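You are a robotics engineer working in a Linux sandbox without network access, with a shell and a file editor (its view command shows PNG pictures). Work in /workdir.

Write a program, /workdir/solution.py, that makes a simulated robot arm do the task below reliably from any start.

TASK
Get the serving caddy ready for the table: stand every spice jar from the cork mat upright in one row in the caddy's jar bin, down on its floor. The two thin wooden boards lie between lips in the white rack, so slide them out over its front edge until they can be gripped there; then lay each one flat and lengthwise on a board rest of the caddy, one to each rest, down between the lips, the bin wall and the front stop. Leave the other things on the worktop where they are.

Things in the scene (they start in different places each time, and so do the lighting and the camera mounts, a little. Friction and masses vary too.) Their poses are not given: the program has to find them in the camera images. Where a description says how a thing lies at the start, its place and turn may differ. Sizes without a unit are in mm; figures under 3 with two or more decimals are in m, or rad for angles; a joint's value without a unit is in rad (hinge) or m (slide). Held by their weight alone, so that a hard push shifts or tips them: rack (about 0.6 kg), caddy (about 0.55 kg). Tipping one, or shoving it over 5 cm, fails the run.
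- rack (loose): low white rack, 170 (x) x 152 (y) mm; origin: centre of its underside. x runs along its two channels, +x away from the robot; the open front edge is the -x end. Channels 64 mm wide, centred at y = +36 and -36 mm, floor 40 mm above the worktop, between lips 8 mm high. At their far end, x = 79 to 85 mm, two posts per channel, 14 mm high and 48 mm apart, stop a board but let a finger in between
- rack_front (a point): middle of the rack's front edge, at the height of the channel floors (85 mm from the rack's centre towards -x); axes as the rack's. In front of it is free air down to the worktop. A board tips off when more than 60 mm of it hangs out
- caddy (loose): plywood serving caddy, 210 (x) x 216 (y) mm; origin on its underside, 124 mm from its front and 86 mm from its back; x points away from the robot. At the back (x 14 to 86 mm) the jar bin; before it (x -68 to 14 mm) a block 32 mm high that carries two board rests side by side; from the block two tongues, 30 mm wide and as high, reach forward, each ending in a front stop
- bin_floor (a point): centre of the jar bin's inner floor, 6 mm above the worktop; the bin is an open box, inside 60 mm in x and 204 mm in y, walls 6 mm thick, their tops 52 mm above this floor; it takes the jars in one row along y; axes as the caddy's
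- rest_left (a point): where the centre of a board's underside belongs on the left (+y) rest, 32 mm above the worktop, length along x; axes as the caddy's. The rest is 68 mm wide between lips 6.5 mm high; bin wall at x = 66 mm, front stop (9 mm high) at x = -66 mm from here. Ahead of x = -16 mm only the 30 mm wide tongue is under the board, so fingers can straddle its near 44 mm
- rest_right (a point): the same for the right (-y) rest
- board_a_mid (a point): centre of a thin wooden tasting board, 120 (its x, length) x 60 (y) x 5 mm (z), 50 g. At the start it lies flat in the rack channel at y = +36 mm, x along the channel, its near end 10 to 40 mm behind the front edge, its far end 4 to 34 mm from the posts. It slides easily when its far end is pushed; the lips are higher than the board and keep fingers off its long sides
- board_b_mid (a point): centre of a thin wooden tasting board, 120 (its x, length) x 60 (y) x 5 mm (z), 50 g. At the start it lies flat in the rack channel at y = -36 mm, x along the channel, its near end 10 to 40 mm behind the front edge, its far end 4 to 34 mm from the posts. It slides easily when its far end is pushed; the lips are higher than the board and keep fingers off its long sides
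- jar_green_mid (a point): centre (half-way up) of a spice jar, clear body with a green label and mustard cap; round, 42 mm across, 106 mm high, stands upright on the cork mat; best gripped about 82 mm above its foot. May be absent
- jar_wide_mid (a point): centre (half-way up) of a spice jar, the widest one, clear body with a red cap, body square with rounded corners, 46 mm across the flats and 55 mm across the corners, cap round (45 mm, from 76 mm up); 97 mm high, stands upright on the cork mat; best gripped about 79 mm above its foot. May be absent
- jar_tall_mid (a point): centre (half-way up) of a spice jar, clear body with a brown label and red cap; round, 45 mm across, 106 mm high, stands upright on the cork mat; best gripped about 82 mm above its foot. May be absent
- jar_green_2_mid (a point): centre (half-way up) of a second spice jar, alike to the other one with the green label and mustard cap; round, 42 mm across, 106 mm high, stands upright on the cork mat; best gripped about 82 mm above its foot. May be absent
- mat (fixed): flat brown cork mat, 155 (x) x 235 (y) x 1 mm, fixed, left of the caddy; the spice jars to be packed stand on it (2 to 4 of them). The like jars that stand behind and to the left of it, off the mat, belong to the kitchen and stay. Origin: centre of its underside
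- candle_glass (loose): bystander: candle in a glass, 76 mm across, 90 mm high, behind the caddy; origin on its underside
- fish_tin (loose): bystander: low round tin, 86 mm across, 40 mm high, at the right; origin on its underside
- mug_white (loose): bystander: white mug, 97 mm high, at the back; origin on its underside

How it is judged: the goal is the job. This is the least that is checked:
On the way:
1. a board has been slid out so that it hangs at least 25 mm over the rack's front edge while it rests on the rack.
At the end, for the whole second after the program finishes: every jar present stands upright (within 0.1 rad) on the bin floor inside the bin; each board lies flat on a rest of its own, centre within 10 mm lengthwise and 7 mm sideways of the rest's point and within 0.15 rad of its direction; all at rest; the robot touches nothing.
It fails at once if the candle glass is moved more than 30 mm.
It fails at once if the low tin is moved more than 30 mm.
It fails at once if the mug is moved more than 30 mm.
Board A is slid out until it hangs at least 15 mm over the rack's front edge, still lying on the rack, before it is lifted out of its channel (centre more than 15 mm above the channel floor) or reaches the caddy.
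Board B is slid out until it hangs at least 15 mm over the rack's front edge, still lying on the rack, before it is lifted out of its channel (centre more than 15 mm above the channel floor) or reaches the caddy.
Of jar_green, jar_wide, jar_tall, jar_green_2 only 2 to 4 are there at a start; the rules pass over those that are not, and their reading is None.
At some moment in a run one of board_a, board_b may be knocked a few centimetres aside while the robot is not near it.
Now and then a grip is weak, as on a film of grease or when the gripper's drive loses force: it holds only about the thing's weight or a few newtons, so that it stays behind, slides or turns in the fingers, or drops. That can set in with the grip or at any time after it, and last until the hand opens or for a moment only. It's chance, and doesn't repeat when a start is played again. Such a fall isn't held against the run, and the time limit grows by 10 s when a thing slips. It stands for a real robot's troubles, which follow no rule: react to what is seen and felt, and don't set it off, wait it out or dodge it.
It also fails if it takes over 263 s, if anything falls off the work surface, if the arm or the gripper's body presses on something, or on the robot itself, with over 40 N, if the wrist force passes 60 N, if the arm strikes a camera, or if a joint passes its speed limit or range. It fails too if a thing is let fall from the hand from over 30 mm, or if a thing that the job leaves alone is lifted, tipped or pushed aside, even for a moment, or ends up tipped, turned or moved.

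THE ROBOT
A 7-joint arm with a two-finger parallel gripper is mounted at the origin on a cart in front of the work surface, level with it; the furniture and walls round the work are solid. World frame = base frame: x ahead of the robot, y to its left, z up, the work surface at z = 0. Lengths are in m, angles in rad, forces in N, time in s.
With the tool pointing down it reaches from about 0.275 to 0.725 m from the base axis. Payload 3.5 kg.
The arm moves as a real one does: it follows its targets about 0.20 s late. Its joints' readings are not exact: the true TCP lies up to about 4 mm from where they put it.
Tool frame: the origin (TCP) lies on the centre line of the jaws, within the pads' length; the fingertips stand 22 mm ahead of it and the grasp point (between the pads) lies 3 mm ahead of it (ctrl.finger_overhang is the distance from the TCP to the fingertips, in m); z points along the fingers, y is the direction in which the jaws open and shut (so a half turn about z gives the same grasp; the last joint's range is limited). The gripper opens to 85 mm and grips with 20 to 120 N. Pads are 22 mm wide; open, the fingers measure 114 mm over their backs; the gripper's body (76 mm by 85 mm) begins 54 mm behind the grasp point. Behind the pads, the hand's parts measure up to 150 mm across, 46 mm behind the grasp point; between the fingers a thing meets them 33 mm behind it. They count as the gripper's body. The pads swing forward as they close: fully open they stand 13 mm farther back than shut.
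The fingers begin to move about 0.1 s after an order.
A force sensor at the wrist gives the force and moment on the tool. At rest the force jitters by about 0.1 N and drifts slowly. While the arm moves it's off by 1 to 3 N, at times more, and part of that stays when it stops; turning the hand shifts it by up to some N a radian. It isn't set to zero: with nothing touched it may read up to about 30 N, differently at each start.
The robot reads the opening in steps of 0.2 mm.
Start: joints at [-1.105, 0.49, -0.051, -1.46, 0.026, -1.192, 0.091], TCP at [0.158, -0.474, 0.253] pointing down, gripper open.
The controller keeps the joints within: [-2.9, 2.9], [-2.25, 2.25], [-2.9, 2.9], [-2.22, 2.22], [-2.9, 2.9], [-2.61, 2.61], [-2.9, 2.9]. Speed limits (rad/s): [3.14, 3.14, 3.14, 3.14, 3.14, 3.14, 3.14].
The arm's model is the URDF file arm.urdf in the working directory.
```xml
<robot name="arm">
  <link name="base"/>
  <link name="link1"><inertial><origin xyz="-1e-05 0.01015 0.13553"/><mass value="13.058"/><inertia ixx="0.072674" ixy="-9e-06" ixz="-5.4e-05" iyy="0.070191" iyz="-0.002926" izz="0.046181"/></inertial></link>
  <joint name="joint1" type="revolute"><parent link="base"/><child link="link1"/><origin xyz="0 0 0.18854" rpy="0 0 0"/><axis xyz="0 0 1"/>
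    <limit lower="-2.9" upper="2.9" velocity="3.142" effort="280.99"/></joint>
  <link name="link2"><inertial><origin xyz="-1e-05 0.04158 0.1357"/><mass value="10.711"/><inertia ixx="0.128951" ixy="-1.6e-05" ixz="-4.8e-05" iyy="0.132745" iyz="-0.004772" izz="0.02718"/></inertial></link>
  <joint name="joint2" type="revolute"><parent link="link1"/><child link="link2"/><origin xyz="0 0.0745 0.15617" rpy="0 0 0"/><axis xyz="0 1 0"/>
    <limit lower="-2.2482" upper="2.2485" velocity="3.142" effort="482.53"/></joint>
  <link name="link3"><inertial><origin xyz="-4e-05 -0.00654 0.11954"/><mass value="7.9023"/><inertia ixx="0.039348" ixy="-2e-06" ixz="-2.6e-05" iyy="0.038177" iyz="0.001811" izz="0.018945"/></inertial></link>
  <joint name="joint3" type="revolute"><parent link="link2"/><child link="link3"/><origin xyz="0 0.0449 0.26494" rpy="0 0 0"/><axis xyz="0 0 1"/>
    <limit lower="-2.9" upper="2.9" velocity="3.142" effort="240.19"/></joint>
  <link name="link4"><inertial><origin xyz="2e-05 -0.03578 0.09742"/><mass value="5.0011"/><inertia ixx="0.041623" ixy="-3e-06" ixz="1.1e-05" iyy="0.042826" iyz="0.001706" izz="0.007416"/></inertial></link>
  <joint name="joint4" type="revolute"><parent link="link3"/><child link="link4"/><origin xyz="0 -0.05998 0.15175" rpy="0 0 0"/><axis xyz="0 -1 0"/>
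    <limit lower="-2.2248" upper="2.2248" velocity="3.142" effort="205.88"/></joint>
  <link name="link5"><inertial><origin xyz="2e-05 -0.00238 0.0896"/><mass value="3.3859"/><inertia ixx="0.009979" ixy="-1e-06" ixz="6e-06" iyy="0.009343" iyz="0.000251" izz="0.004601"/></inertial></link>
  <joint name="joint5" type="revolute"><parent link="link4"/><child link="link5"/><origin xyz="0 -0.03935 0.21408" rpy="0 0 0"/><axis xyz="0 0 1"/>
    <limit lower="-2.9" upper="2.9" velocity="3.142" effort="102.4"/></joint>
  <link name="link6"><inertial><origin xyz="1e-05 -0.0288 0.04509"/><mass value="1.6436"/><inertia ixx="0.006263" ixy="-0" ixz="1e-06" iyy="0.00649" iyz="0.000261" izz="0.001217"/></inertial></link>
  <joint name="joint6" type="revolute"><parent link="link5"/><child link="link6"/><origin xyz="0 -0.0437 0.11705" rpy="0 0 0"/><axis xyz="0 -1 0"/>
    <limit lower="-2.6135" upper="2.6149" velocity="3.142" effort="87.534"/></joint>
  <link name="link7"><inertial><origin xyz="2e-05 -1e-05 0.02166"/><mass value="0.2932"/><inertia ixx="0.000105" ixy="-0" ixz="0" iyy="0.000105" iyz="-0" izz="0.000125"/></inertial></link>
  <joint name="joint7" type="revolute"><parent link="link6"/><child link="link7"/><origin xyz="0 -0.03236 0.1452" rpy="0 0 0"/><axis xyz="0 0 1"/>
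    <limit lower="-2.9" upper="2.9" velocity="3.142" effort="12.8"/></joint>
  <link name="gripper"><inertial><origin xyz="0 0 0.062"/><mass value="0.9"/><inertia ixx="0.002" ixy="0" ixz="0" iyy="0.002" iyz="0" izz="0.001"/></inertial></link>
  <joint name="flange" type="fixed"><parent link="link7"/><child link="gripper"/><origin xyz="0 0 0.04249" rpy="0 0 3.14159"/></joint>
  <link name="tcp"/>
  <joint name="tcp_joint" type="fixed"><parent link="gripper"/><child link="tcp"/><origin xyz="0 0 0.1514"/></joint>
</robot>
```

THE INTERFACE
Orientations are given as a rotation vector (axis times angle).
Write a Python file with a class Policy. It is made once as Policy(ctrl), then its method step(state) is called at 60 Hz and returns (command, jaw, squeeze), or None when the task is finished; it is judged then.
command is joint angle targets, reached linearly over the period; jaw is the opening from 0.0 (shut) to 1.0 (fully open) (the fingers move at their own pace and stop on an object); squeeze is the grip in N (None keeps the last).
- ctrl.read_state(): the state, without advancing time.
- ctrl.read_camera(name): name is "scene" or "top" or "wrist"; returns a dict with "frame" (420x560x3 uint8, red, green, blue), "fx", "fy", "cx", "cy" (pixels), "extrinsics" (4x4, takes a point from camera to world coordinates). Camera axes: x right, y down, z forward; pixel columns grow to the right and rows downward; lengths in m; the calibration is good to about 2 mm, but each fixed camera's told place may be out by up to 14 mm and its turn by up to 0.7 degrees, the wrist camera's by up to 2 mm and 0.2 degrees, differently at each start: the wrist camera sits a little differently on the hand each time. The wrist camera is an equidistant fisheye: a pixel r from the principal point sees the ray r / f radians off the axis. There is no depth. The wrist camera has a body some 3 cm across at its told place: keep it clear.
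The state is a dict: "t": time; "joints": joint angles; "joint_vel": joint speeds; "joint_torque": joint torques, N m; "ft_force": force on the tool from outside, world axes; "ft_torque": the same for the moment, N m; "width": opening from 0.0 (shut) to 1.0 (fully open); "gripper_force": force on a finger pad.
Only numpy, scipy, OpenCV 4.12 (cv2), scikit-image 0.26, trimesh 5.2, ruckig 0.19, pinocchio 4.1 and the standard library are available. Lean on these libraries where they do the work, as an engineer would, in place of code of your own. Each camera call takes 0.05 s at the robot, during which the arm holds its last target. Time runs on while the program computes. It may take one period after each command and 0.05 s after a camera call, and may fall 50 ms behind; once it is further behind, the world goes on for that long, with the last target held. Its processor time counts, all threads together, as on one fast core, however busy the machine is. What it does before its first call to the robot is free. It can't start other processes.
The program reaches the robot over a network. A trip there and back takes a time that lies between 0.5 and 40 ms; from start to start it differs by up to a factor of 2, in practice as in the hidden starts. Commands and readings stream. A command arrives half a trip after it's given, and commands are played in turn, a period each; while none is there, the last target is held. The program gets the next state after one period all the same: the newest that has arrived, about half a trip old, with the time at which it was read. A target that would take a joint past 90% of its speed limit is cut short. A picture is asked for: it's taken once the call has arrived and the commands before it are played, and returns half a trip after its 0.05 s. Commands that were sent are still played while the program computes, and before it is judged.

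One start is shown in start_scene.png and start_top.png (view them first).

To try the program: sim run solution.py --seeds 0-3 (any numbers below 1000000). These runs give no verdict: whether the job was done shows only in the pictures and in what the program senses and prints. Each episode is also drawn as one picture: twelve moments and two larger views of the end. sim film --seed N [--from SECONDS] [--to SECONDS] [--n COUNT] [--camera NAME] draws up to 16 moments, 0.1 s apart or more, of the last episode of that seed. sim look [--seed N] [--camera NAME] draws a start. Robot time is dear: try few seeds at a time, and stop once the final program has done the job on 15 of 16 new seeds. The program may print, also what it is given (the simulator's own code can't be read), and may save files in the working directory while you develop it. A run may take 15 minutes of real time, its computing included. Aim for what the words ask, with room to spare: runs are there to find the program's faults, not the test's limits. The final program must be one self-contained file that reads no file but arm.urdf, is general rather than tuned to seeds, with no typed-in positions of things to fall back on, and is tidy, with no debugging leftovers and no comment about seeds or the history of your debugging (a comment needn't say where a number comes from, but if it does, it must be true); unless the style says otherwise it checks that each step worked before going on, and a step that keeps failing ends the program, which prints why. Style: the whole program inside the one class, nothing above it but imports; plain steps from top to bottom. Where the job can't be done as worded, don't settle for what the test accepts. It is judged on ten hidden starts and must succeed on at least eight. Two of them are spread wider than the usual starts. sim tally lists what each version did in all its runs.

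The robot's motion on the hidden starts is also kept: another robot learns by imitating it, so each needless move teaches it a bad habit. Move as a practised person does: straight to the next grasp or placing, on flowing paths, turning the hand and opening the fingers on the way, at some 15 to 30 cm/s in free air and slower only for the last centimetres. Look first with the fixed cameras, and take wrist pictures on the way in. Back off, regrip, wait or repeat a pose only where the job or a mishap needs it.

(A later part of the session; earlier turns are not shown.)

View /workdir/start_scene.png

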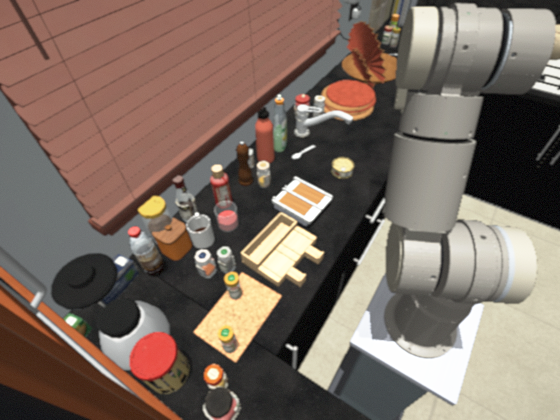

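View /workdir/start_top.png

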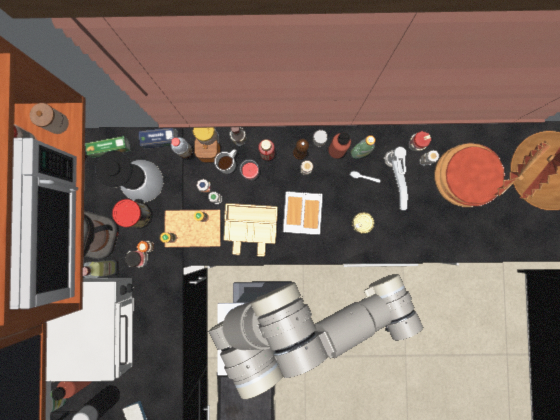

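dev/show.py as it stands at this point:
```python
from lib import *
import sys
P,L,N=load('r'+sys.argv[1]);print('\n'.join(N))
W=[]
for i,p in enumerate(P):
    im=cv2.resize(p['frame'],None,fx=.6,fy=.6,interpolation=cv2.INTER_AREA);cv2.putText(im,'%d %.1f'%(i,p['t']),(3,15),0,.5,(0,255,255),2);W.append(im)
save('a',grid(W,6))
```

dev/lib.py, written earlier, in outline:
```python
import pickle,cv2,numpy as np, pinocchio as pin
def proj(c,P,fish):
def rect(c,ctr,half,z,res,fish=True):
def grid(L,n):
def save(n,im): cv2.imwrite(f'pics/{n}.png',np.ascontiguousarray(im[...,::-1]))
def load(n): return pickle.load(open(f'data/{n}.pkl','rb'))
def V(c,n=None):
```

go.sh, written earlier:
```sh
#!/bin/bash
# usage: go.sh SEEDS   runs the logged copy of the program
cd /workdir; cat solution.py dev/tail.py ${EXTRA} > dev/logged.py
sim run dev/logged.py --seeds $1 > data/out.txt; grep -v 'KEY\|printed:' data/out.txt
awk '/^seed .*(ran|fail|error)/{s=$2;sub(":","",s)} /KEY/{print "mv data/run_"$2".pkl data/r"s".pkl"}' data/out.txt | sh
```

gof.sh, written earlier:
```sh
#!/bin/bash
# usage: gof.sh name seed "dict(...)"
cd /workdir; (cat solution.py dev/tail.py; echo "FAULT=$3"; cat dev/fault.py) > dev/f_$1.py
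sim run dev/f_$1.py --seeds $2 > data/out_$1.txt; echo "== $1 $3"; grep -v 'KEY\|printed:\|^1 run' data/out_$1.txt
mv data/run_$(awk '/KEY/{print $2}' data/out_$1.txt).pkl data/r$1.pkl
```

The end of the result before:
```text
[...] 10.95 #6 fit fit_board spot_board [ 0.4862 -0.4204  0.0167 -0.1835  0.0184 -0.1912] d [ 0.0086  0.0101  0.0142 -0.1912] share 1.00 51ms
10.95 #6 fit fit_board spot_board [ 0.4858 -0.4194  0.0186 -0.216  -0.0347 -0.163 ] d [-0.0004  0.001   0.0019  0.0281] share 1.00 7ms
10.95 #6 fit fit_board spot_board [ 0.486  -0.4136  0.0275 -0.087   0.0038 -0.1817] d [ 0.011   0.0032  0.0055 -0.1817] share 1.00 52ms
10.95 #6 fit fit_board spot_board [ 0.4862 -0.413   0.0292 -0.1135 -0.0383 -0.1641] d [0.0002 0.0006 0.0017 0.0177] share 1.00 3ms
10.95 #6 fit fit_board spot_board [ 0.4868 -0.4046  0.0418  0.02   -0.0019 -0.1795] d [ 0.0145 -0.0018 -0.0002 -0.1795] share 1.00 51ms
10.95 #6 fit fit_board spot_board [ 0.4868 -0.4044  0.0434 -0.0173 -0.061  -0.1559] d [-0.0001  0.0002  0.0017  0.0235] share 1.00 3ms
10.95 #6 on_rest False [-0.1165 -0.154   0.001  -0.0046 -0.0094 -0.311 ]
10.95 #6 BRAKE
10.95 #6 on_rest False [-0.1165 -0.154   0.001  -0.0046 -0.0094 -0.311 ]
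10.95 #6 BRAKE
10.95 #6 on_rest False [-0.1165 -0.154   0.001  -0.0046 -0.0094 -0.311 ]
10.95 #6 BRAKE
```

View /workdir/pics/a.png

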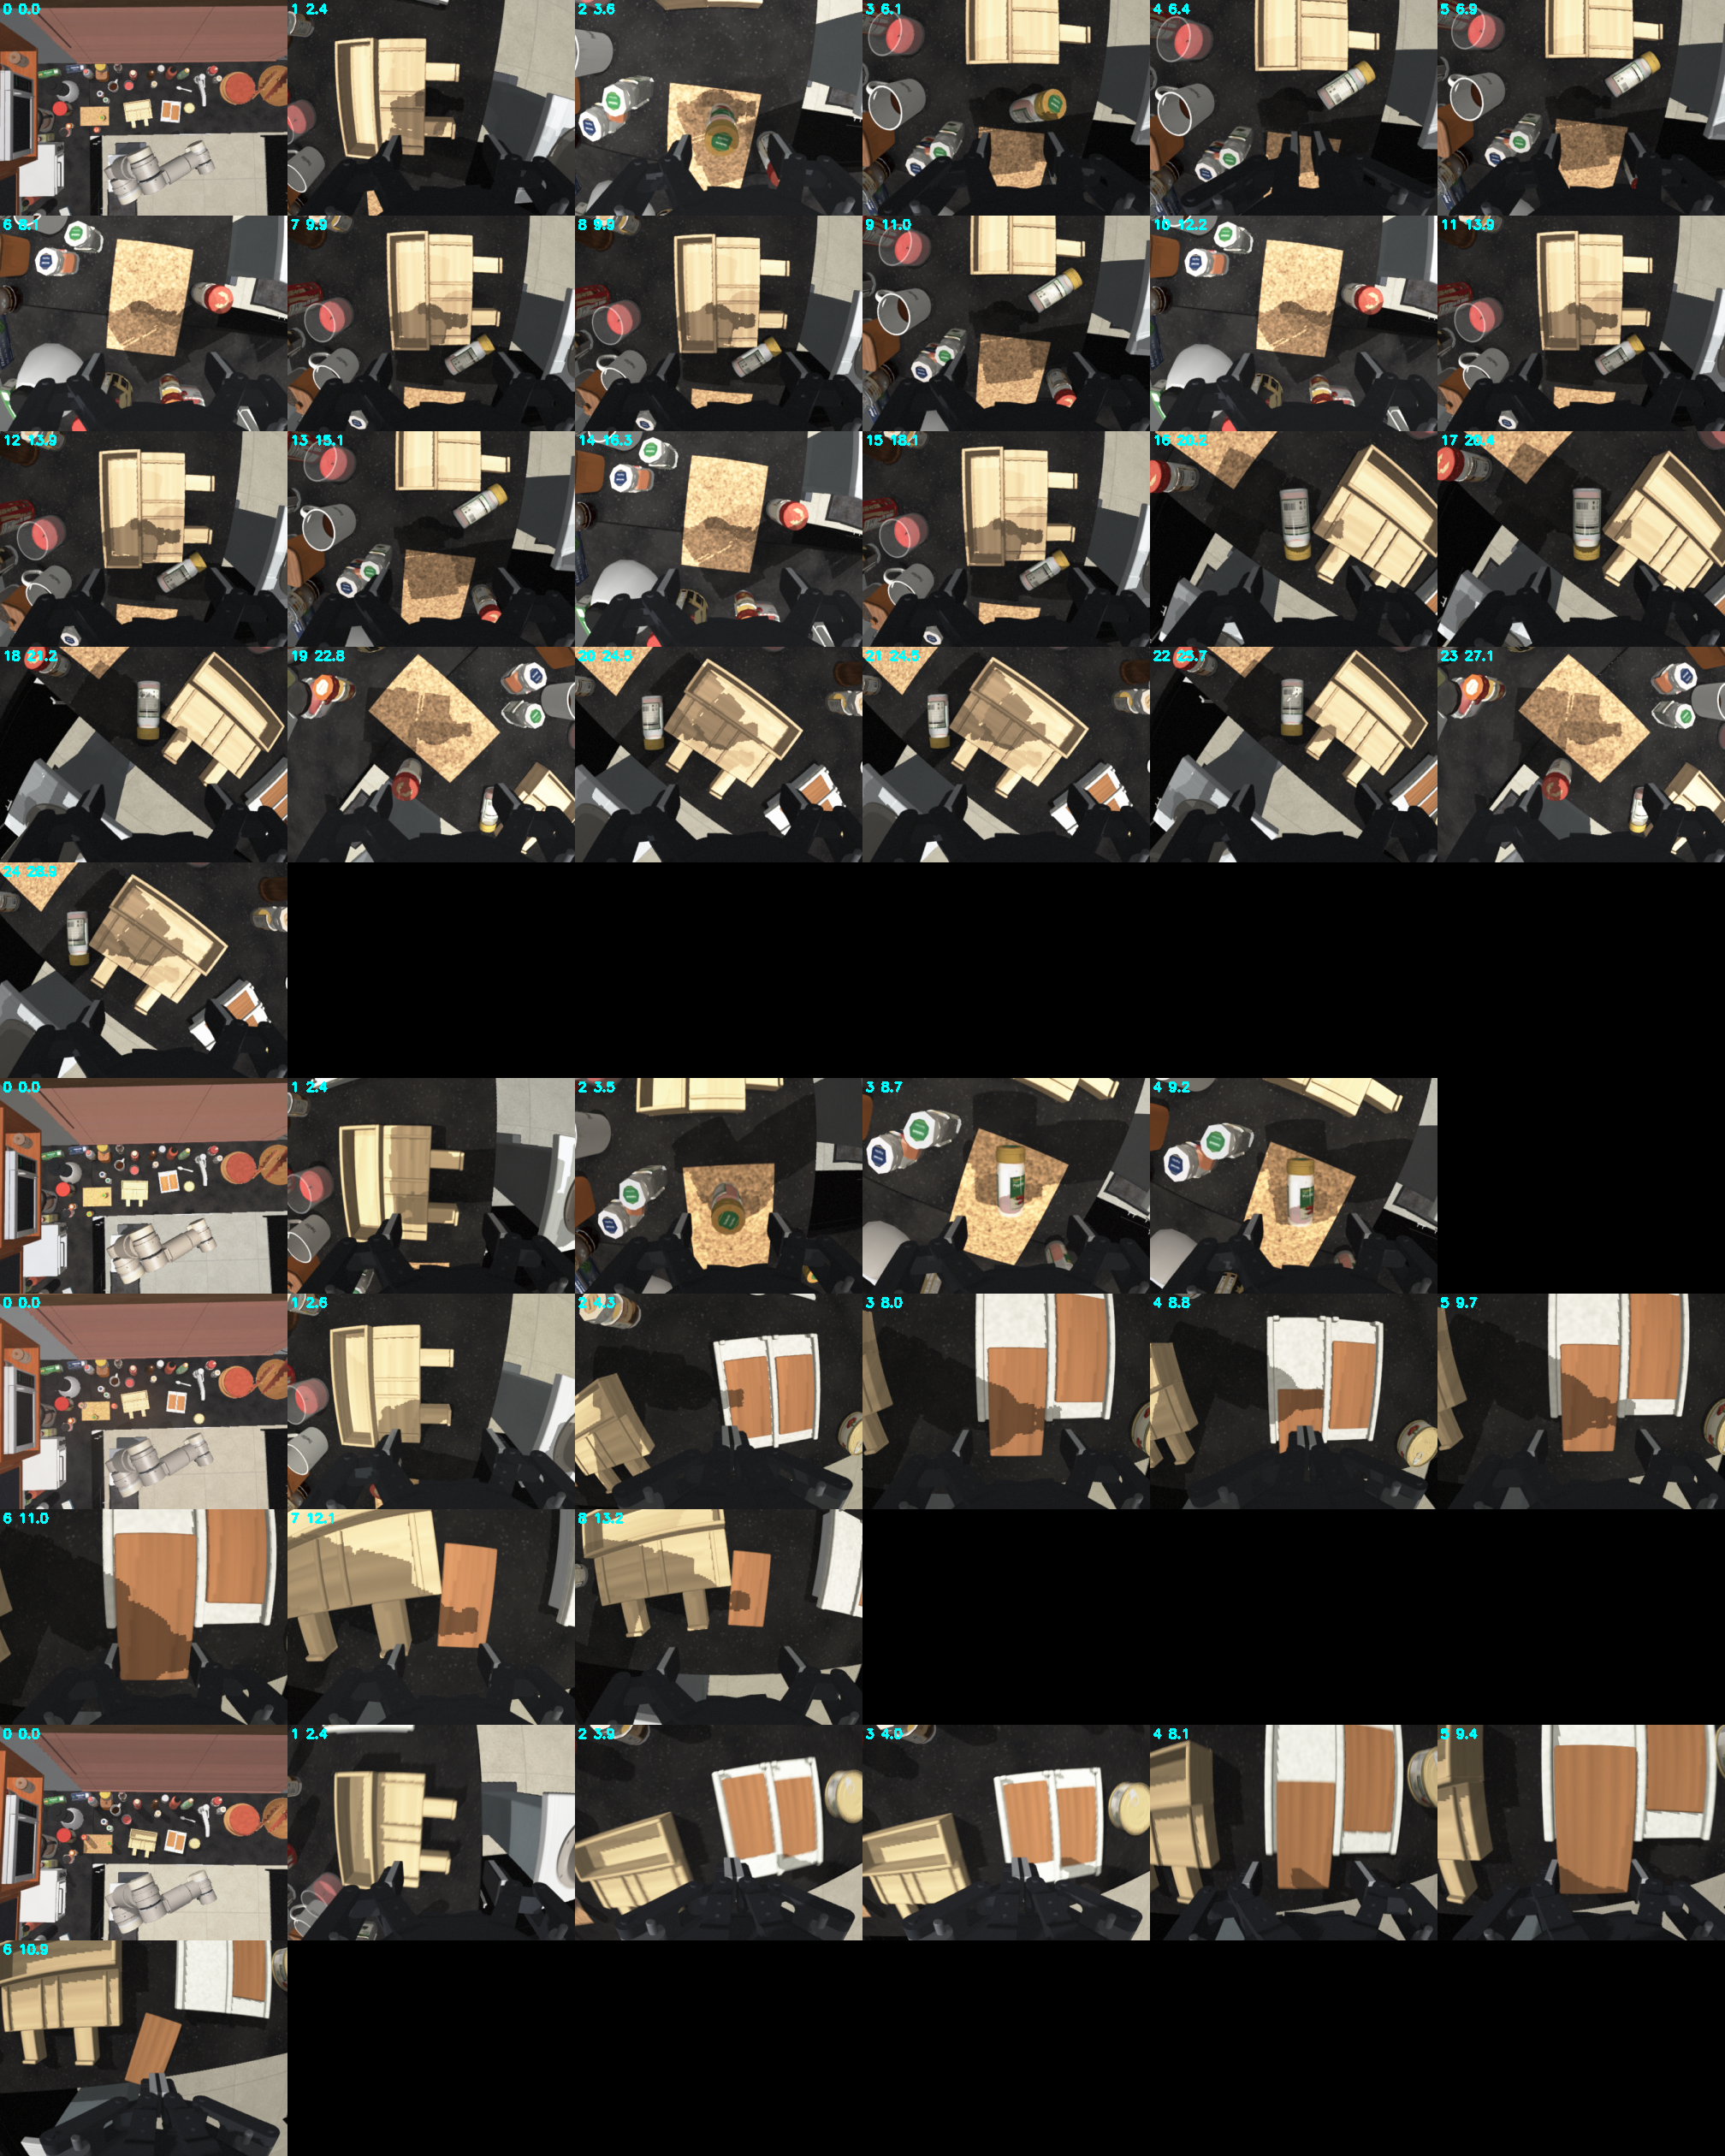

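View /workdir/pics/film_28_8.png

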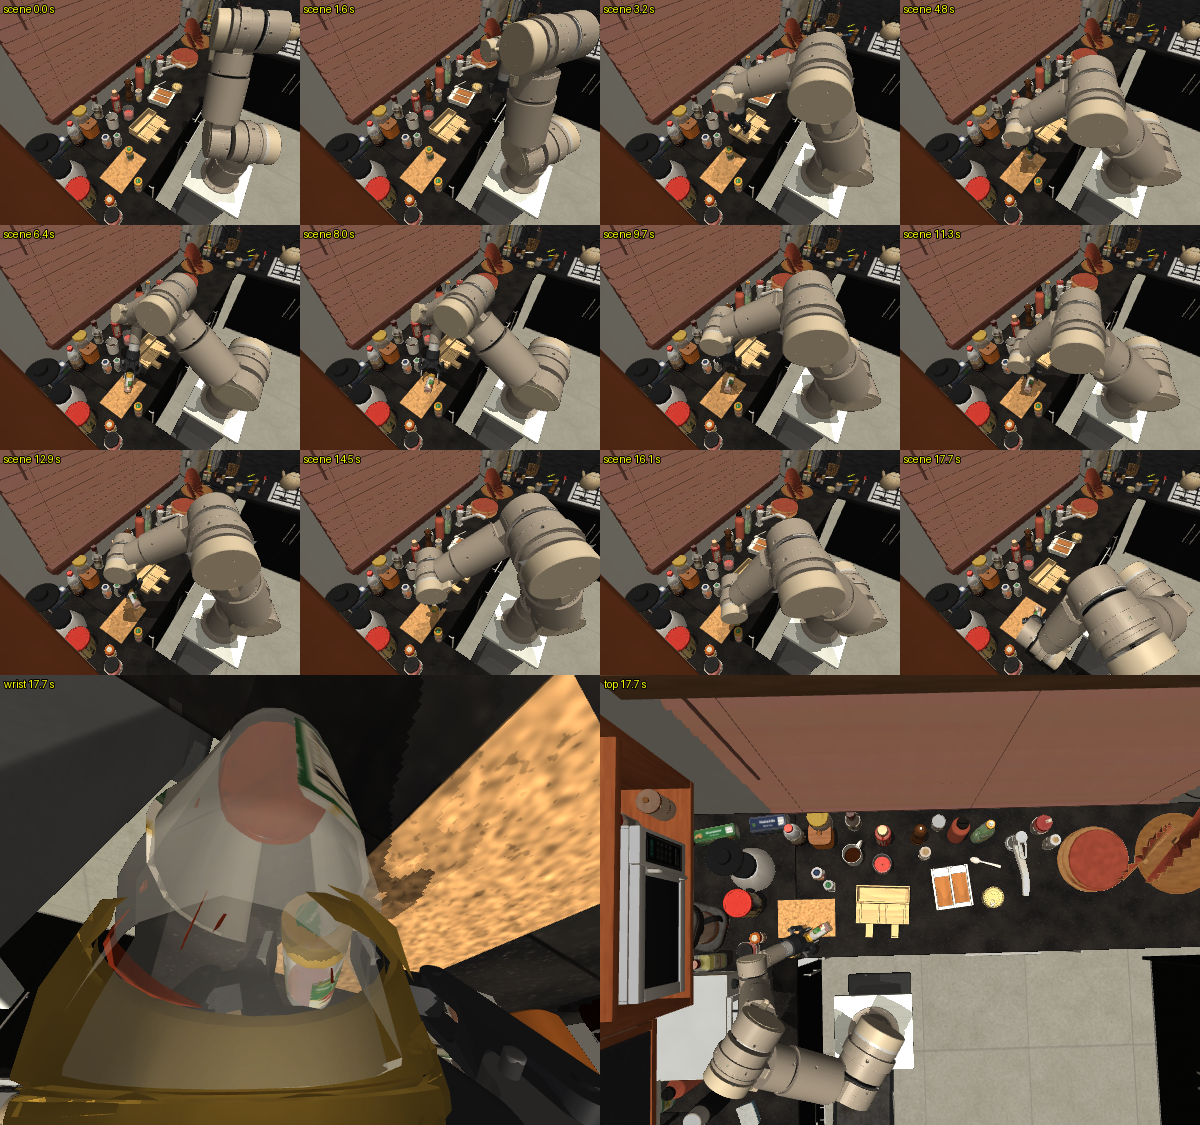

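```bash
cd /workdir; python dev/show.py D | head -5 | cut -c1-170; python - <<'E'
import sys;sys.path.insert(0,'dev')
from lib import *
P=load('rA')[0];out=[]
for i in (5,7,16,18):
    v=V(P[i]);im=rect(v,(.377,.003),.06,.035,.0003)[:400,:400];out.append(im)
    h=cv2.cvtColor(im.astype('f4')/255,cv2.COLOR_RGB2HSV);m=(h[...,1]>.48)&(h[...,0]>28)&(h[...,0]<64)&(h[...,2]>.2);m[:100]=0;m[300:]=0;m[:,:100]=0;m[:,300:]=0
    print(m.sum()*.09,np.percentile(h[m],[10,50,90],axis=0).T.round(2).tolist())
v=V(load('rB')[0][4]);im=rect(v,(.487,.163),.06,.035,.0003)[:400,:400];out.append(im);h=cv2.cvtColor(im.astype('f4')/255,cv2.COLOR_RGB2HSV);print(h[200,200],h[190,210],h[20,20],h[380,20],h[20,380],h[100,100],h[300,200])
out.append(cv2.resize(load('rD')[0][4]['frame'][200:400,150:350],None,fx=2,fy=2));out.append(cv2.resize(load('rD')[0][2]['frame'][20:220,200:400],None,fx=2,fy=2))
save('a',grid(out,4))
E
```

View /workdir/pics/a.png

```text
0.00 #-1 fit calibrate_wrist run [-0.0018  0.0004 -0.0005 -0.      0.     -0.    ] d [-0.0018  0.0004 -0.0005 -0.    ] share 0.99 4ms
0.00 #0 fit fit_solid <genexpr> [ 0.4738 -0.1057  0.      0.     -0.     -0.1479] d [-0.0022 -0.0017  0.     -0.0279] share 1.00 8ms
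0.00 #0 fit fit_solid <genexpr> [ 0.4735 -0.3725  0.     -0.     -0.     -0.1836] d [-0.0025 -0.0005  0.     -0.0036] share 1.00 8ms
2.44 #1 fit fit_solid measure [ 0.4927 -0.1025 -0.0002  0.      0.     -0.1454] d [ 0.019   0.0032 -0.0002  0.0025] share 0.83 56ms
2.44 #1 on_rest False [ 0.0398 -0.228   0.0427 -0.     -0.     -0.0382]
854.1899999999999 [[41.1, 41.9, 43.12], [0.56, 0.58, 0.59], [0.47, 0.78, 0.87]]
940.5 [[40.8, 41.82, 42.73], [0.55, 0.58, 0.59], [0.37, 0.68, 0.84]]
821.61 [[40.91, 41.86, 42.78], [0.56, 0.58, 0.59], [0.34, 0.56, 0.72]]
797.13 [[40.75, 42.0, 43.12], [0.56, 0.58, 0.59], [0.35, 0.45, 0.49]]
[39.2523  0.6045  0.6941] [40.1942  0.5954  0.6784] [34.5     0.4324  0.7255] [30.75    0.4651  0.6745] [29.9995  0.0476  0.1647] [30.3614  0.4716  0.6902] [30.5085  0.4609  0.502 ]
```

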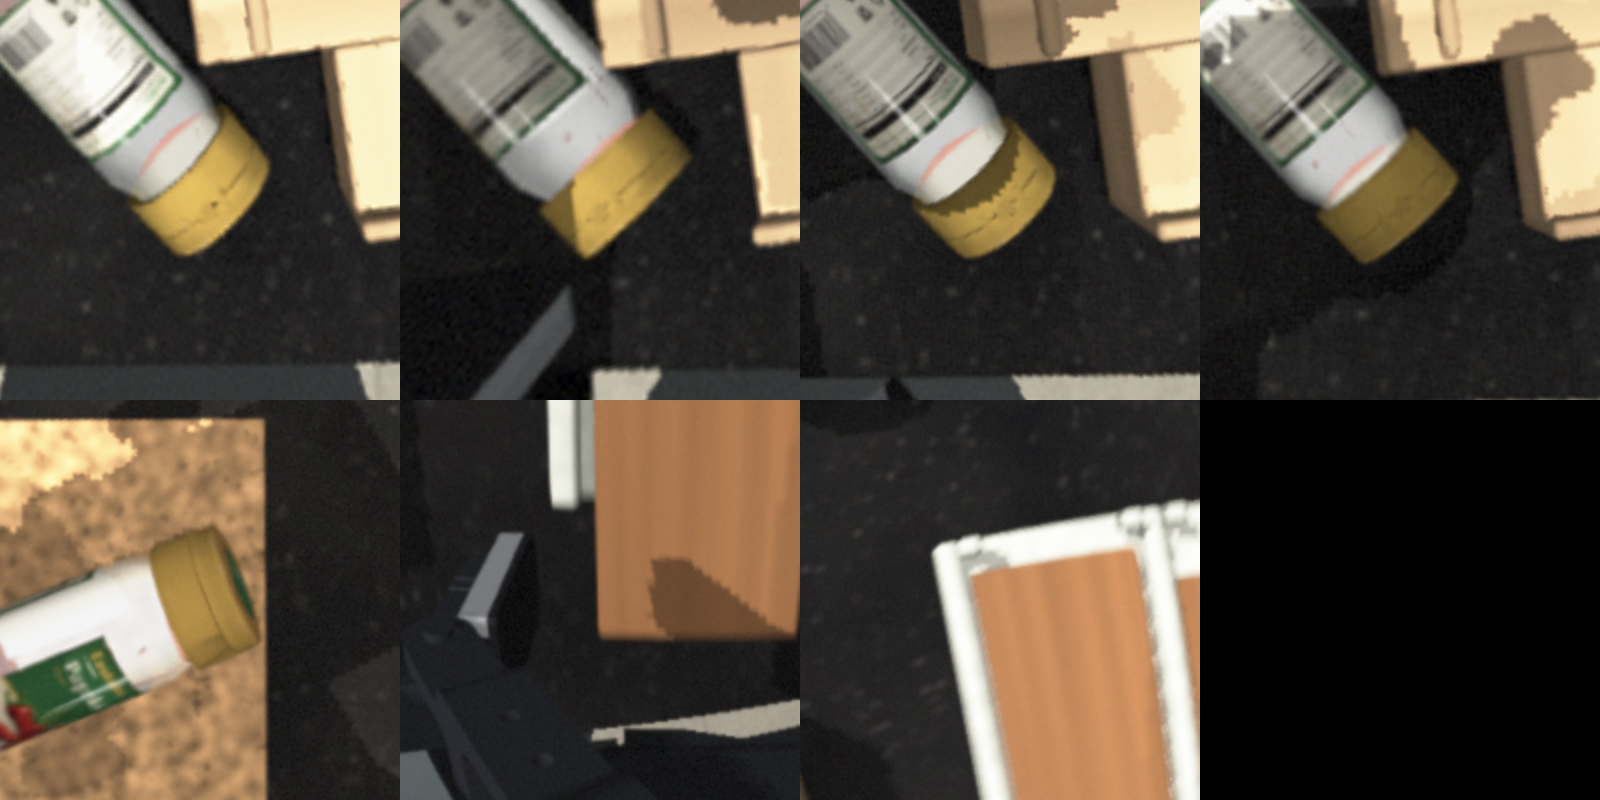

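```bash
cd /workdir && cat -n solution.py | sed -n 1,480p
```

```bash
cd /workdir && cat -n solution.py | sed -n '481,$p'
```

```bash
cd /workdir && ls dev data; cat dev/tail.py dev/go.sh dev/gof.sh dev/ed.py dev/show.py dev/lib.py dev/log.py; sim tally
```

```text
     1	from itertools import product
     2	
     3	import cv2
     4	import numpy as np
     5	import pinocchio as pin
     6	from scipy import ndimage
     7	from scipy.spatial import KDTree
     8	from scipy.spatial.transform import Rotation
     9	
    10	
    11	class Policy:
    12	    """Packs the serving caddy: first the spice jars, then the two boards.
    13	
    14	    The job is a generator that yields once per control period. A pose is (x, y, z, roll, pitch, yaw).
    15	    A jar is posed at its foot, a board at its centre, the hand at the TCP with z up the fingers and
    16	    x towards the wrist camera. A step that goes wrong raises RuntimeError and is tried again.
    17	    """
    18	
    19	    RATE = 60
    20	    STROKE = .085
    21	    TRIES = 7
    22	    REACH = (.52, 0), (.33, .66)  # centre and half size of the searched area
    23	
    24	    # Solids are rows of boxes (x0, x1, y0, y1, z0, z1) in the thing's own frame.
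    25	    CADDY = np.array([[14, 86, -108, 108, 0, 58], [-68, 14, -108, 108, 0, 32],
    26	                      [-124, -68, 37, 67, 0, 32], [-124, -68, -67, -37, 0, 32],
    27	                      [-124, -118, 37, 67, 32, 41], [-124, -118, -67, -37, 32, 41]]) / 1000
    28	    CADDY_LIPS = np.array([[-68, 14, y, y + 5, 32, 38.5] for y in (-91, -18, 13, 86)]) / 1000
    29	    BIN_FLOOR = np.array([[20, 80, -102, 102, 0, 6]]) / 1000
    30	    RACK = np.array([[-85, 85, -76, 76, 32, 40], [-85, 85, 68, 76, 40, 48],
    31	                     [-85, 85, -76, -68, 40, 48], [-85, 85, -4, 4, 40, 48]]) / 1000
    32	    RACK_POSTS = np.array([[79, 85, y0, y1, 40, 54] for y0, y1 in ((-68, -60), (-12, 12), (60, 68))]) / 1000
    33	    BOARD = np.array([[-60, 60, -30, 30, -2.5, 2.5]]) / 1000
    34	    MAT = np.array([[-77.5, 77.5, -117.5, 117.5, 0, 1]]) / 1000
    35	
    36	    # The skirt is the side of the cap; "skirt" is the height of its lower rim.
    37	    JARS = {"green": dict(width=.042, height=.106, grip=.083, cap_radius=.02, skirt=.0864, skirt_radius=.0205,
    38	                          cap_colours=("mustard",), skirt_colour="deep mustard"),
    39	            "tall": dict(width=.045, height=.106, grip=.083, cap_radius=.0215, skirt=.0854, skirt_radius=.022,
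    40	                         cap_colours=("red",), skirt_colour="deep red"),
    41	            "wide": dict(width=.046, height=.097, grip=.079, cap_radius=.0222, skirt=.076, skirt_radius=.0225,
    42	                         cap_colours=("red", "pink"), skirt_colour="deep red")}
    43	
    44	    # Lowest and highest (hue, saturation, value) of each colour class.
    45	    COLOURS = {"mustard": ((30, .48, .15), (64, 1, 2)), "deep mustard": ((34, .58, .15), (64, 1, 2)),
    46	               "red": ((-12, .45, .12), (17, 1, 2)), "deep red": ((-12, .55, .12), (13, 1, 2)),
    47	               "pink": ((-8, .14, .2), (23, .5, 2)), "green": ((70, .15, .15), (170, 1, 2)),
    48	               "cork": ((20, .3, .2), (50, .65, 2)), "warm": ((15, .36, .2), (50, 1, 2)),
    49	               "board": ((14, .48, .2), (38, .8, 2)), "grey": ((-60, 0, .2), (300, .3, 2)),
    50	               "bright": ((-60, 0, .42), (300, 1, 2))}
    51	
    52	    def __init__(self, ctrl):
    53	        self.ctrl = ctrl
    54	        self.model = pin.buildModelFromUrdf("arm.urdf")
    55	        self.data = self.model.createData()
    56	        self.tcp = self.model.getFrameId("tcp")
    57	        self.state = ctrl.read_state()
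    58	        self.joints = self.state["joints"].copy()
    59	        self.target = self.here()
    60	        self.plan = np.zeros((0, 6))  # steps still to be added to the target, one row per period
    61	        self.gap, self.squeeze = self.STROKE, 20
    62	        self.idle_force = self.state["ft_force"].copy()
    63	        self.load = None  # what is known of the thing in the fingers
    64	        self.top_shift = np.zeros(6)
    65	        self.job = self.run()
    66	
    67	    def step(self, state):
    68	        self.state = state
    69	        self.idle_force += np.clip(self.felt(), -2, 2) / 30
    70	        try:
    71	            next(self.job)
    72	        except StopIteration:
    73	            return None
    74	        except RuntimeError as why:
    75	            print("Stopped:", why)
    76	            return None
    77	        if len(self.plan):
    78	            self.target, self.plan = self.target + self.plan[0], self.plan[1:]
    79	        self.joints = self.solve(self.target, self.joints)
    80	        return self.joints, self.gap / self.STROKE, self.squeeze
    81	
    82	    # ------------------------------------------------------------------ the job
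    83	
    84	    def run(self):
    85	        self.calibrate_wrist()
    86	        self.survey()
    87	        yield from self.measure_caddy_in_passing()
    88	        while True:
    89	            if not self.left_to_do():
    90	                yield from self.inspect()
    91	            if not self.left_to_do():
    92	                print("The caddy is ready.")
    93	                return
    94	            thing = self.left_to_do()[0]
    95	            thing["tries"] += 1
    96	            try:
    97	                yield from thing["pack"](thing)
    98	            except RuntimeError as why:
    99	                print(f"{self.state['t']:.1f} s, {thing['name']}: {why}")
   100	                self.brake()
   101	                if thing["tries"] >= self.TRIES:
   102	                    raise RuntimeError(f"the {thing['name']} failed {self.TRIES} times; last: {why}")
   103	
   104	    def left_to_do(self):
   105	        return [thing for thing in self.jars + self.boards if not thing["done"]]
   106	
   107	    def calibrate_wrist(self):
   108	        """Finds where the wrist camera really sits, from the grey sides of the open fingertips."""
   109	        view = self.ctrl.read_camera("wrist")
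   110	        self.told_mount = np.linalg.inv(self.hand(self.state["joints"])) @ view["extrinsics"]
   111	        view.update(name="wrist", rgb=view["frame"].astype(np.float32), extrinsics=self.told_mount)
   112	        lines = []
   113	        for side in (-1, 1):
   114	            lines += [[(.011, side * .0454, z), (0, 0, 1), (0, -side, 0)] for z in np.linspace(-.006, .025, 32)]
   115	            lines += [[(.011, side * y, -.0085), (0, 1, 0), (0, 0, -1)] for y in np.linspace(.046, .049, 8)]
   116	
   117	        def contrast(inner, outer, edges):
   118	            at_tip = edges[:, 1, 1:2] > .5
   119	            return self.any_edge(inner, outer) * (at_tip | (inner[..., 0] > outer[..., 0]))
   120	
   121	        shift, share = self.fit(view, np.zeros(6), lambda _: np.array(lines), contrast, [.003] * 3 + [0] * 3)
   122	        self.mount = self.frame(-shift) @ self.told_mount if share > .8 else self.told_mount
   123	
   124	    def survey(self):
   125	        """Finds the caddy, the rack, the jars and the clutter round them with the top camera."""
   126	        top, yaws = self.look("top"), np.arange(-.78, .79, .06)
   127	        lanes = self.BOARD + [[0, 0, y, y, 0, 0] for y in (.036, -.036)]
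   128	        found = {"caddy": self.find_sprite(top, self.CADDY, [], .04, yaws),
   129	                 "rack": self.find_sprite(top, self.RACK[:1], lanes, .045, yaws),
   130	                 "mat": self.find_sprite(top, [], self.MAT, 0, [0])}
   131	        for name, (score, _) in found.items():
   132	            if score < .35:
   133	                raise RuntimeError(f"the {name} is not to be seen")
   134	        self.caddy, self.rack = (
   135	            self.fit_solid(top, found[name][1], boxes, [.02, .02, 0, 0, 0, .1], reaches=(3, 2, 2))[0]
   136	            for name, boxes in (("caddy", self.CADDY), ("rack", self.RACK)))
   137	        self.mat = found["mat"][1]
   138	
   139	        # The jars to be packed are told from the kitchen's by their caps; some stand beside the mat's edge.
   140	        fresh = dict(done=False, lost=False, lying=False, tries=0)
   141	        self.jars = [dict(self.JARS[kind], **fresh, kind=kind, name=f"{kind} jar", pack=self.pack_jar,
   142	                          pose=np.r_[xy, 0, 0, 0, 0])
   143	                     for kind, xy in self.find_caps(top, self.mat[:2], (.24, .28), least=.6)
   144	                     if self.covers(self.mat, self.MAT, xy[None], .125).any()][:4]
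   145	        if not self.jars:
   146	            raise RuntimeError("no spice jar is to be seen at the mat")
   147	        self.jars.sort(key=lambda jar: self.apart(jar["pose"], self.on(self.caddy, .05, .1, 0)))
   148	        widths = np.array([jar["width"] for jar in self.jars])
   149	        self.space = (.204 - widths.sum()) / (len(widths) + 1)
   150	        for jar, slot in zip(self.jars, np.cumsum(widths + self.space) - widths / 2 - .102):
   151	            jar["slot"] = slot
   152	        self.boards = [dict(fresh, name=name, pack=self.pack_board, pose=self.on(self.rack, 0, lane, .0425))
   153	                       for name, lane in (("first board", .036), ("second board", -.036))]
   154	
   155	        # Clutter is whatever else is bright, except the floor, which runs out of the near side of the area.
   156	        colour, grid = self.plan_view(top, *self.REACH, .09, .004)
   157	        patches = ndimage.label(ndimage.binary_opening(colour("bright") > colour("cork"), np.ones((2, 2))))[0]
   158	        points = grid[(patches > 0) & ~np.isin(patches, patches[0])]
   159	        own = self.covers(self.caddy, self.CADDY, points, .015).any(1)
   160	        own |= self.covers(self.rack, self.RACK, points, .015).any(1)
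   161	        own |= KDTree([jar["pose"][:2] for jar in self.jars]).query(points)[0] < .04
   162	        self.clutter = KDTree(points[~own])
   163	
   164	    def measure_caddy_in_passing(self):
   165	        """Measures the caddy on the way to the jars, and takes the top camera's error out of the survey."""
   166	        rough = self.caddy
   167	        self.gap = .07
   168	        yield from self.move(self.on(rough, -.04, .07, .2, -np.pi / 2), blend=.04)
   169	        self.caddy = self.measure(self.look("wrist"), "caddy", rough, self.CADDY, .044)
   170	        self.top_shift[:2] = (self.caddy - rough)[:2]
   171	        self.clutter = KDTree(self.clutter.data + self.top_shift[:2])
   172	        for pose in [self.rack, self.mat] + [thing["pose"] for thing in self.jars + self.boards]:
   173	            pose += self.top_shift
   174	
   175	    def inspect(self):
   176	        """Rises clear of the caddy and checks everything in it; what is out of place is to do again."""
   177	        yield from self.rise(.13, .04)
   178	        yield from self.move(self.on(self.caddy, -.03, 0, .2))
   179	        yield from self.settle(.01)
   180	        view = self.look("wrist")
   181	        for jar in self.jars:
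   182	            jar["lost"] = not self.see_jar(view, jar, .02)
   183	            jar["done"] = not jar["lost"] and self.in_bin(jar, .102)
   184	        for board in self.boards:
   185	            board["lost"] = not self.see_board(view, board)
   186	            board["done"] = not board["lost"] and self.on_rest(board)
   187	        for thing in self.left_to_do():
   188	            thing["tries"] += 1
   189	            if thing["tries"] >= self.TRIES:
   190	                raise RuntimeError(f"the {thing['name']} keeps being found out of place")
   191	
   192	    # ------------------------------------------------------------------ jars
   193	
   194	    def pack_jar(self, jar):
   195	        if self.load:
   196	            yield from self.check_load(jar)
   197	        if not self.load:
   198	            if jar["lost"]:
   199	                yield from self.search(jar, self.spot_jar, self.mat)
   200	                if jar["lying"] and self.put_off(jar):
   201	                    return
   202	            if jar["lying"]:
   203	                yield from self.stand_up(jar)
   204	            if self.in_bin(jar, self.space - .002):
   205	                jar["done"] = True
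   206	                return
   207	            yield from self.pick_jar(jar)
   208	        yield from self.place_jar(jar)
   209	
   210	    def pick_jar(self, jar):
   211	        top = jar["pose"][2] + jar["height"]
   212	        hover = np.r_[jar["pose"][:2], max(top + .06, .165), 0, 0, self.jar_grip_yaw(jar)]
   213	        yield from self.rise(.165)
   214	        self.gap = jar["width"] + .024
   215	        yield from self.move(hover, blend=.02)
   216	        hover[2] = top + .035
   217	        self.add_stroke(hover, .1)
   218	        yield from self.approach(.025)
   219	        view = self.look("wrist")
   220	        if not self.see_jar(view, jar, .03):
   221	            jar["lost"] = True
   222	            raise RuntimeError("it does not stand where it was seen")
   223	
   224	        hover[:2] = jar["pose"][:2]
   225	        if jar["kind"] == "wide":
   226	            hover[5] = self.jar_grip_yaw(jar, self.flats(view, jar))
   227	        yield from self.move(hover, blend=.025)
   228	        hover[2] = jar["pose"][2] + jar["grip"] + .003
   229	        yield from self.move(hover, speed=.2)
   230	        yield from self.settle(.005)
   231	        jar["pose"][5] = hover[5]
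   232	        yield from self.grip(jar, jar["width"], 20)
   233	
   234	    def jar_grip_yaw(self, jar, flats=None):
   235	        """The hand's turn that keeps the fingers clear of the neighbours and is nearest to the turn at the bin."""
   236	        xy, at_bin = jar["pose"][:2], self.caddy[5] - np.pi / 2
   237	        others = [other["pose"][:2] + self.circle(.024)[::3, 0, :2] for other in self.jars if other is not jar]
   238	        near = np.vstack([self.clutter.data, *others]) - xy
   239	        near = near[np.linalg.norm(near, axis=1) < .12]
   240	        yaws = at_bin + np.arange(-12, 25) * np.pi / 24 if flats is None else flats + np.arange(-3, 4) * np.pi / 2
   241	        yaws = yaws[(yaws > np.arctan2(xy[1], xy[0]) - 2.6) & (yaws < 1.4)]
   242	
   243	        def cost(yaw):
   244	            x, y = np.abs(near @ self.frame([0, 0, 0, 0, 0, yaw])[:2, :2]).T
   245	            clearance = np.hypot(np.maximum(x - .014, 0), np.maximum(y - .05, 0)).min(initial=1)
   246	            return abs(yaw - at_bin) + 200 * max(0, .014 - clearance)
   247	
   248	        return min(yaws, key=cost)
   249	
   250	    def flats(self, view, jar):
   251	        """Direction of the wide jar's flat sides. The label on its cap is printed square to them."""
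   252	        colour, grid = self.plan_view(view, jar["pose"][:2], (.018, .018), jar["pose"][2] + jar["height"], .0005)
   253	        label = grid[colour("green") > 0] @ (1, 1j)
   254	        return np.angle(((label - label.mean()) ** 4).sum()) / 4 - .22
   255	
   256	    def place_jar(self, jar):
   257	        def hand_with_foot_at(height):
   258	            return self.holding(self.on(self.caddy, .05, jar["slot"], height, -np.pi / 2))
   259	
   260	        yield from self.rise(hand_with_foot_at(.125)[2], .04)
   261	        yield from self.move(hand_with_foot_at(.125), blend=.02)
   262	        if any(other["done"] and other["slot"] > jar["slot"] for other in self.jars):
   263	            yield from self.approach(.004)
   264	        self.add_stroke(hand_with_foot_at(.07), .15)
   265	        yield from self.approach(.015)
   266	        view = self.look("wrist")
   267	        self.see_load(view, jar)
   268	        self.caddy = self.measure(view, "caddy", self.caddy, self.CADDY)
   269	        yield from self.move(hand_with_foot_at(.07), blend=.025)
   270	        yield from self.set_down(hand_with_foot_at(.006), self.load["doubt"])
   271	        yield from self.release(.012)
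   272	
   273	        jar["pose"] = self.on(self.caddy, .05, jar["slot"], .006)
   274	        yield from self.rise(.17, .025)
   275	        yield from self.settle(.055)
   276	        jar["lost"] = not self.see_jar(self.look("wrist"), jar, .02)
   277	        if jar["lost"] or not self.in_bin(jar, self.space - .002):
   278	            raise RuntimeError("it does not stand in its place in the bin")
   279	        jar["done"] = True
   280	
   281	    def see_jar(self, view, jar, reach):
   282	        """Measures an upright jar within reach of its last known place."""
   283	        for kind, xy in self.find_caps(view, jar["pose"][:2], [reach + .035] * 2, jar["pose"][2]):
   284	            if kind == jar["kind"] and self.apart(xy, jar["pose"]) < reach:
   285	                guesses = self.around(np.r_[xy, jar["pose"][2], 0, 0, 0], x=(.008, .002), y=(.008, .002))
   286	                pose, share = self.fit_jar(view, guesses, jar, [.01, .01, .002, 0, 0, 0])
   287	                if share > .45 and abs(pose[2] - jar["pose"][2]) < .008:
   288	                    jar["pose"] = pose
   289	                    return True
   290	        return False
   291	
   292	    def in_bin(self, jar, off_slot):
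   293	        x, y, z = self.within(self.caddy, jar["pose"])[:3]
   294	        return abs(x - .05) < .012 and abs(y) < .085 and abs(y - jar["slot"]) < off_slot and z < .012
   295	
   296	    # ------------------------------------------------------------------ boards
   297	
   298	    def pack_board(self, board):
   299	        if self.load:
   300	            yield from self.check_load(board)
   301	        if not self.load:
   302	            if board["lost"]:
   303	                yield from self.search(board, self.spot_board, self.rack)
   304	            if self.on_rest(board):
   305	                board["done"] = True
   306	                return
   307	            if self.way_out(board) > .008:
   308	                yield from self.slide_out(board)
   309	            yield from self.pick_board(board)
   310	        yield from self.place_board(board)
   311	
   312	    def way_out(self, board):
   313	        """How far a board on the rack has yet to slide until 44 mm of it hang over the front edge."""
   314	        x, y, z = self.within(self.rack, board["pose"])[:3]
   315	        return x + .069 if abs(x) < .085 and abs(y) < .076 and z > .035 else 0.
   316	
   317	    def slide_out(self, board):
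   318	        lane = self.within(self.rack, board["pose"])[1]
   319	        yield from self.rise(.165 if self.apart(self.goal(), self.on(self.caddy, .05, 0, 0)) < .12 else .11)
   320	        self.gap = 0.
   321	        yield from self.move(self.on(self.rack, .01, lane, .16), blend=.04)
   322	        self.add_stroke(self.on(self.rack, .03, lane, .12), .15)
   323	        yield from self.approach(.05)
   324	        view = self.look("wrist")
   325	        self.rack = self.measure(view, "rack", self.rack, self.RACK, .016)
   326	        if not self.see_board(view, board, along=.045):
   327	            board["lost"] = True
   328	            raise RuntimeError("it does not lie where it was seen")
   329	        if self.way_out(board) <= .008:
   330	            return
   331	
   332	        start, finish = self.push_line(board)
   333	        yield from self.move(start + (0, 0, .03, 0, 0, 0), blend=.012)
   334	        touched = yield from self.set_down(start)
   335	        floor = self.here()[2] if touched else start[2]
   336	        start[2], finish[2] = floor + .003, floor + .0014
   337	        yield from self.move(start)
   338	        yield from self.until(lambda: self.felt()[2] < 2)
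   339	        self.add_stroke(finish, .11)
   340	        while len(self.plan) or self.apart(self.here(), finish) > .004:
   341	            self.target[2] += .04 * (floor + .0014 - self.here()[2])
   342	            yield from self.tick(6)
   343	        board["pose"][:2] += finish[:2] - start[:2] + .006 * self.frame(self.rack)[:2, 0]
   344	
   345	    def push_line(self, board):
   346	        """Hand poses at both ends of the push. The hand leans back to keep its camera off the bottles behind."""
   347	        back = -(self.way_out(board) + .007) * np.r_[self.frame(self.rack)[:2, 0], 0, 0, 0, 0]
   348	        options = []
   349	        for offset in (0, -.008, .008, -.018, .018):
   350	            corner = np.r_[self.on(board["pose"], .066, offset, .0025)[:3], 0, 0, self.rack[5]]
   351	            track = self.apply(self.frame(corner), np.mgrid[back[0]:.022:.004, -.009:.01:.003, 0:1].reshape(3, -1).T)
   352	            bite = min(corner[2] - self.ground(track, board).max(), .008)
   353	            start = self.on(corner + (0, 0, -bite, 0, -.25, 0), .011, 0, self.tip_depth(0) - .001)
   354	            room = min(self.headroom(start + part * back, 0, board) for part in (0, .5, 1))
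   355	            options.append((min(bite, .004) + min(room, .01) / 20 - abs(offset) / 100, bite, start))
   356	        _, bite, start = max(options, key=lambda option: option[0])
   357	        if bite < .0025:
   358	            raise RuntimeError("no finger can get behind it")
   359	        return start, start + back
   360	
   361	    def pick_board(self, board):
   362	        def over_grip(height):
   363	            return self.on(board["pose"], station, 0, height)
   364	
   365	        station, depth = self.board_grip(board)
   366	        if self.apart(self.goal(), board["pose"]) > .1:
   367	            yield from self.rise(.165)
   368	            yield from self.move(np.r_[over_grip(.06)[:2], .165, 0, 0, board["pose"][5]], blend=.02)
   369	        yield from self.rise(board["pose"][2] + .055, .015)
   370	        self.gap = .076
   371	        yield from self.move(over_grip(.055), blend=.01)
   372	        self.add_stroke(over_grip(.035), .1)
   373	        yield from self.approach(.02)
   374	        view = self.look("wrist")
   375	        if self.apart(board["pose"], self.rack) < .1:
   376	            self.rack = self.measure(view, "rack", self.rack, self.RACK, .012)
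   377	        if not self.see_board(view, board, along=.045):
   378	            board["lost"] = True
   379	            raise RuntimeError("it does not lie where it was seen")
   380	        if self.way_out(board) > .008:
   381	            raise RuntimeError("it has not slid out far enough")
   382	
   383	        station, depth = self.board_grip(board)
   384	        yield from self.move(over_grip(.035), blend=.008)
   385	        if depth < .01:
   386	            # The pads swing forward as they close, so feel for the surface and leave them room.
   387	            self.gap = .068
   388	            yield from self.set_down(over_grip(self.tip_depth(.068) - depth), .005)
   389	            yield from self.move(self.here() + (0, 0, self.tip_depth(.058) - self.tip_depth(.068) + .0005, 0, 0, 0))
   390	            yield from self.settle(.001)
   391	        else:
   392	            yield from self.move(over_grip(self.tip_depth(.058) - depth), speed=.15, limit=8)
   393	            yield from self.settle(.004)
   394	        yield from self.grip(board, .06, 60)
   395	
   396	    def board_grip(self, board):
   397	        """Chooses the end to grip and turns the board's pose to make that its -x end.
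   398	
   399	        Returns the place along the board and how far below its middle the fingertips can reach."""
   400	        options = []
   401	        for turn, station in product((0, np.pi), (-.04, -.03)):
   402	            pose = self.on(board["pose"], 0, 0, 0, turn)
   403	            tips = self.apply(self.frame(pose), list(product(
   404	                station + np.linspace(-.012, .012, 7), (-.044, -.04, -.036, -.032, .032, .036, .04, .044), [0])))
   405	            depth = min((tips[:, 2] - self.ground(tips, board)).min(), .01)
   406	            room = min(self.headroom(self.on(pose, station, 0, .007), .076, board), .005)
   407	            twist = abs(self.wrap(pose[5] - np.arctan2(pose[1], pose[0])))
   408	            if depth > .0008 and twist < 2.7:
   409	                options.append((min(depth, .005) + room / 5 - twist / 500 - station / 100, pose, station, depth))
   410	        if not options:
   411	            raise RuntimeError("the fingers find no room at either end")
   412	        _, board["pose"], station, depth = max(options, key=lambda option: option[0])
   413	        return station, depth
   414	
   415	    def place_board(self, board):
   416	        taken = [self.within(self.caddy, other["pose"])[1] for other in self.boards if other["done"]]
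   417	        rest = -.052 if taken and taken[0] > 0 else .052
   418	
   419	        def hand_over_rest(height=0., droop=0.):
   420	            """The upright hand's pose when the board, turned about the grip by droop, has its far end in place."""
   421	            x, _, z, _, pitch, _ = self.load["pose"]
   422	            ahead, below = x / np.cos(pitch), -z - x * np.tan(pitch)
   423	            if pitch > .7:
   424	                ahead, below = .04, -z - .04 * np.sin(pitch)
   425	            length = ahead + .06
   426	            return self.on(self.caddy, .008 - length * np.cos(droop), rest,
   427	                           .0345 + below + length * np.sin(droop) + height)
   428	
   429	        def droop():
   430	            return max(self.load["pose"][4], 0.)
   431	
   432	        def carry(back):
   433	            sag = .1 * np.sin(droop())
   434	            return hand_over_rest(.03 + sag) - back * np.r_[self.frame(self.caddy)[:2, 0], 0, 0, 0, 0]
   435	
   436	        yield from self.rise(max(carry(0)[2] + .006, self.load["from"][2] + .028), .01)
   437	        yield from self.settle(.02)
   438	        self.see_load(self.look("wrist"), board)
   439	        yield from self.rise(carry(0)[2], .005)
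   440	        x, y = self.within(self.caddy, self.goal())[:2]
   441	        if x > -.09 and abs(y) > .12:
   442	            beside = self.within(self.caddy, carry(.01))
   443	            yield from self.move(self.on(self.caddy, beside[0], np.clip(y, -.16, .16), beside[2] + .005), blend=.035)
   444	        yield from self.move(carry(.002), blend=.012)
   445	        self.add_stroke(hand_over_rest(.014, droop()), .1)
   446	        yield from self.approach(.012)
   447	        view = self.look("wrist")
   448	        self.see_load(view, board)
   449	        self.caddy = self.measure(view, "caddy", self.caddy, self.CADDY)
   450	        yield from self.move(hand_over_rest(.014, droop()), blend=.003)
   451	        if droop() > .05:
   452	            # A drooping board is laid down far end first, and turns level in a light grip.
   453	            self.squeeze = 20
   454	            for angle in np.arange(droop(), .05, -.2):
   455	                yield from self.move(hand_over_rest(.002, angle), speed=.05, blend=.004)
   456	        yield from self.set_down(hand_over_rest(), self.load["doubt"])
   457	        yield from self.release(.016)
   458	
   459	        board["pose"] = self.on(self.caddy, -.052, rest, .0345)
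   460	        yield from self.rise(.115, .03)
   461	        yield from self.settle(.055)
   462	        board["lost"] = not self.see_board(self.look("wrist"), board)
   463	        if board["lost"] or not self.on_rest(board):
   464	            raise RuntimeError("it does not lie flat on its rest")
   465	        board["done"] = True
   466	
   467	    def see_board(self, view, board, along=.006):
   468	        """Measures a board near its last known place."""
   469	        guesses = self.around(board["pose"], y=(.009, .003), yaw=(.1, .05))
   470	        slides = np.outer(self.around(np.zeros(6), x=(along, .003))[:, 0], self.frame(board["pose"])[:3, 0])
   471	        guesses = (guesses + np.c_[slides, 0 * slides][:, None]).reshape(-1, 6)
   472	        pose, share = self.fit_board(view, guesses, [.01, .01, .002, .02, .01, .05])
   473	        if np.abs(pose[3:5]).max() < .035:
   474	            pose[3:5] = 0
   475	        if share > .55:
   476	            board["pose"] = pose
   477	        return share > .55
   478	
   479	    def on_rest(self, board):
   480	        x, y, z, roll, pitch, yaw = self.within(self.caddy, board["pose"])
```

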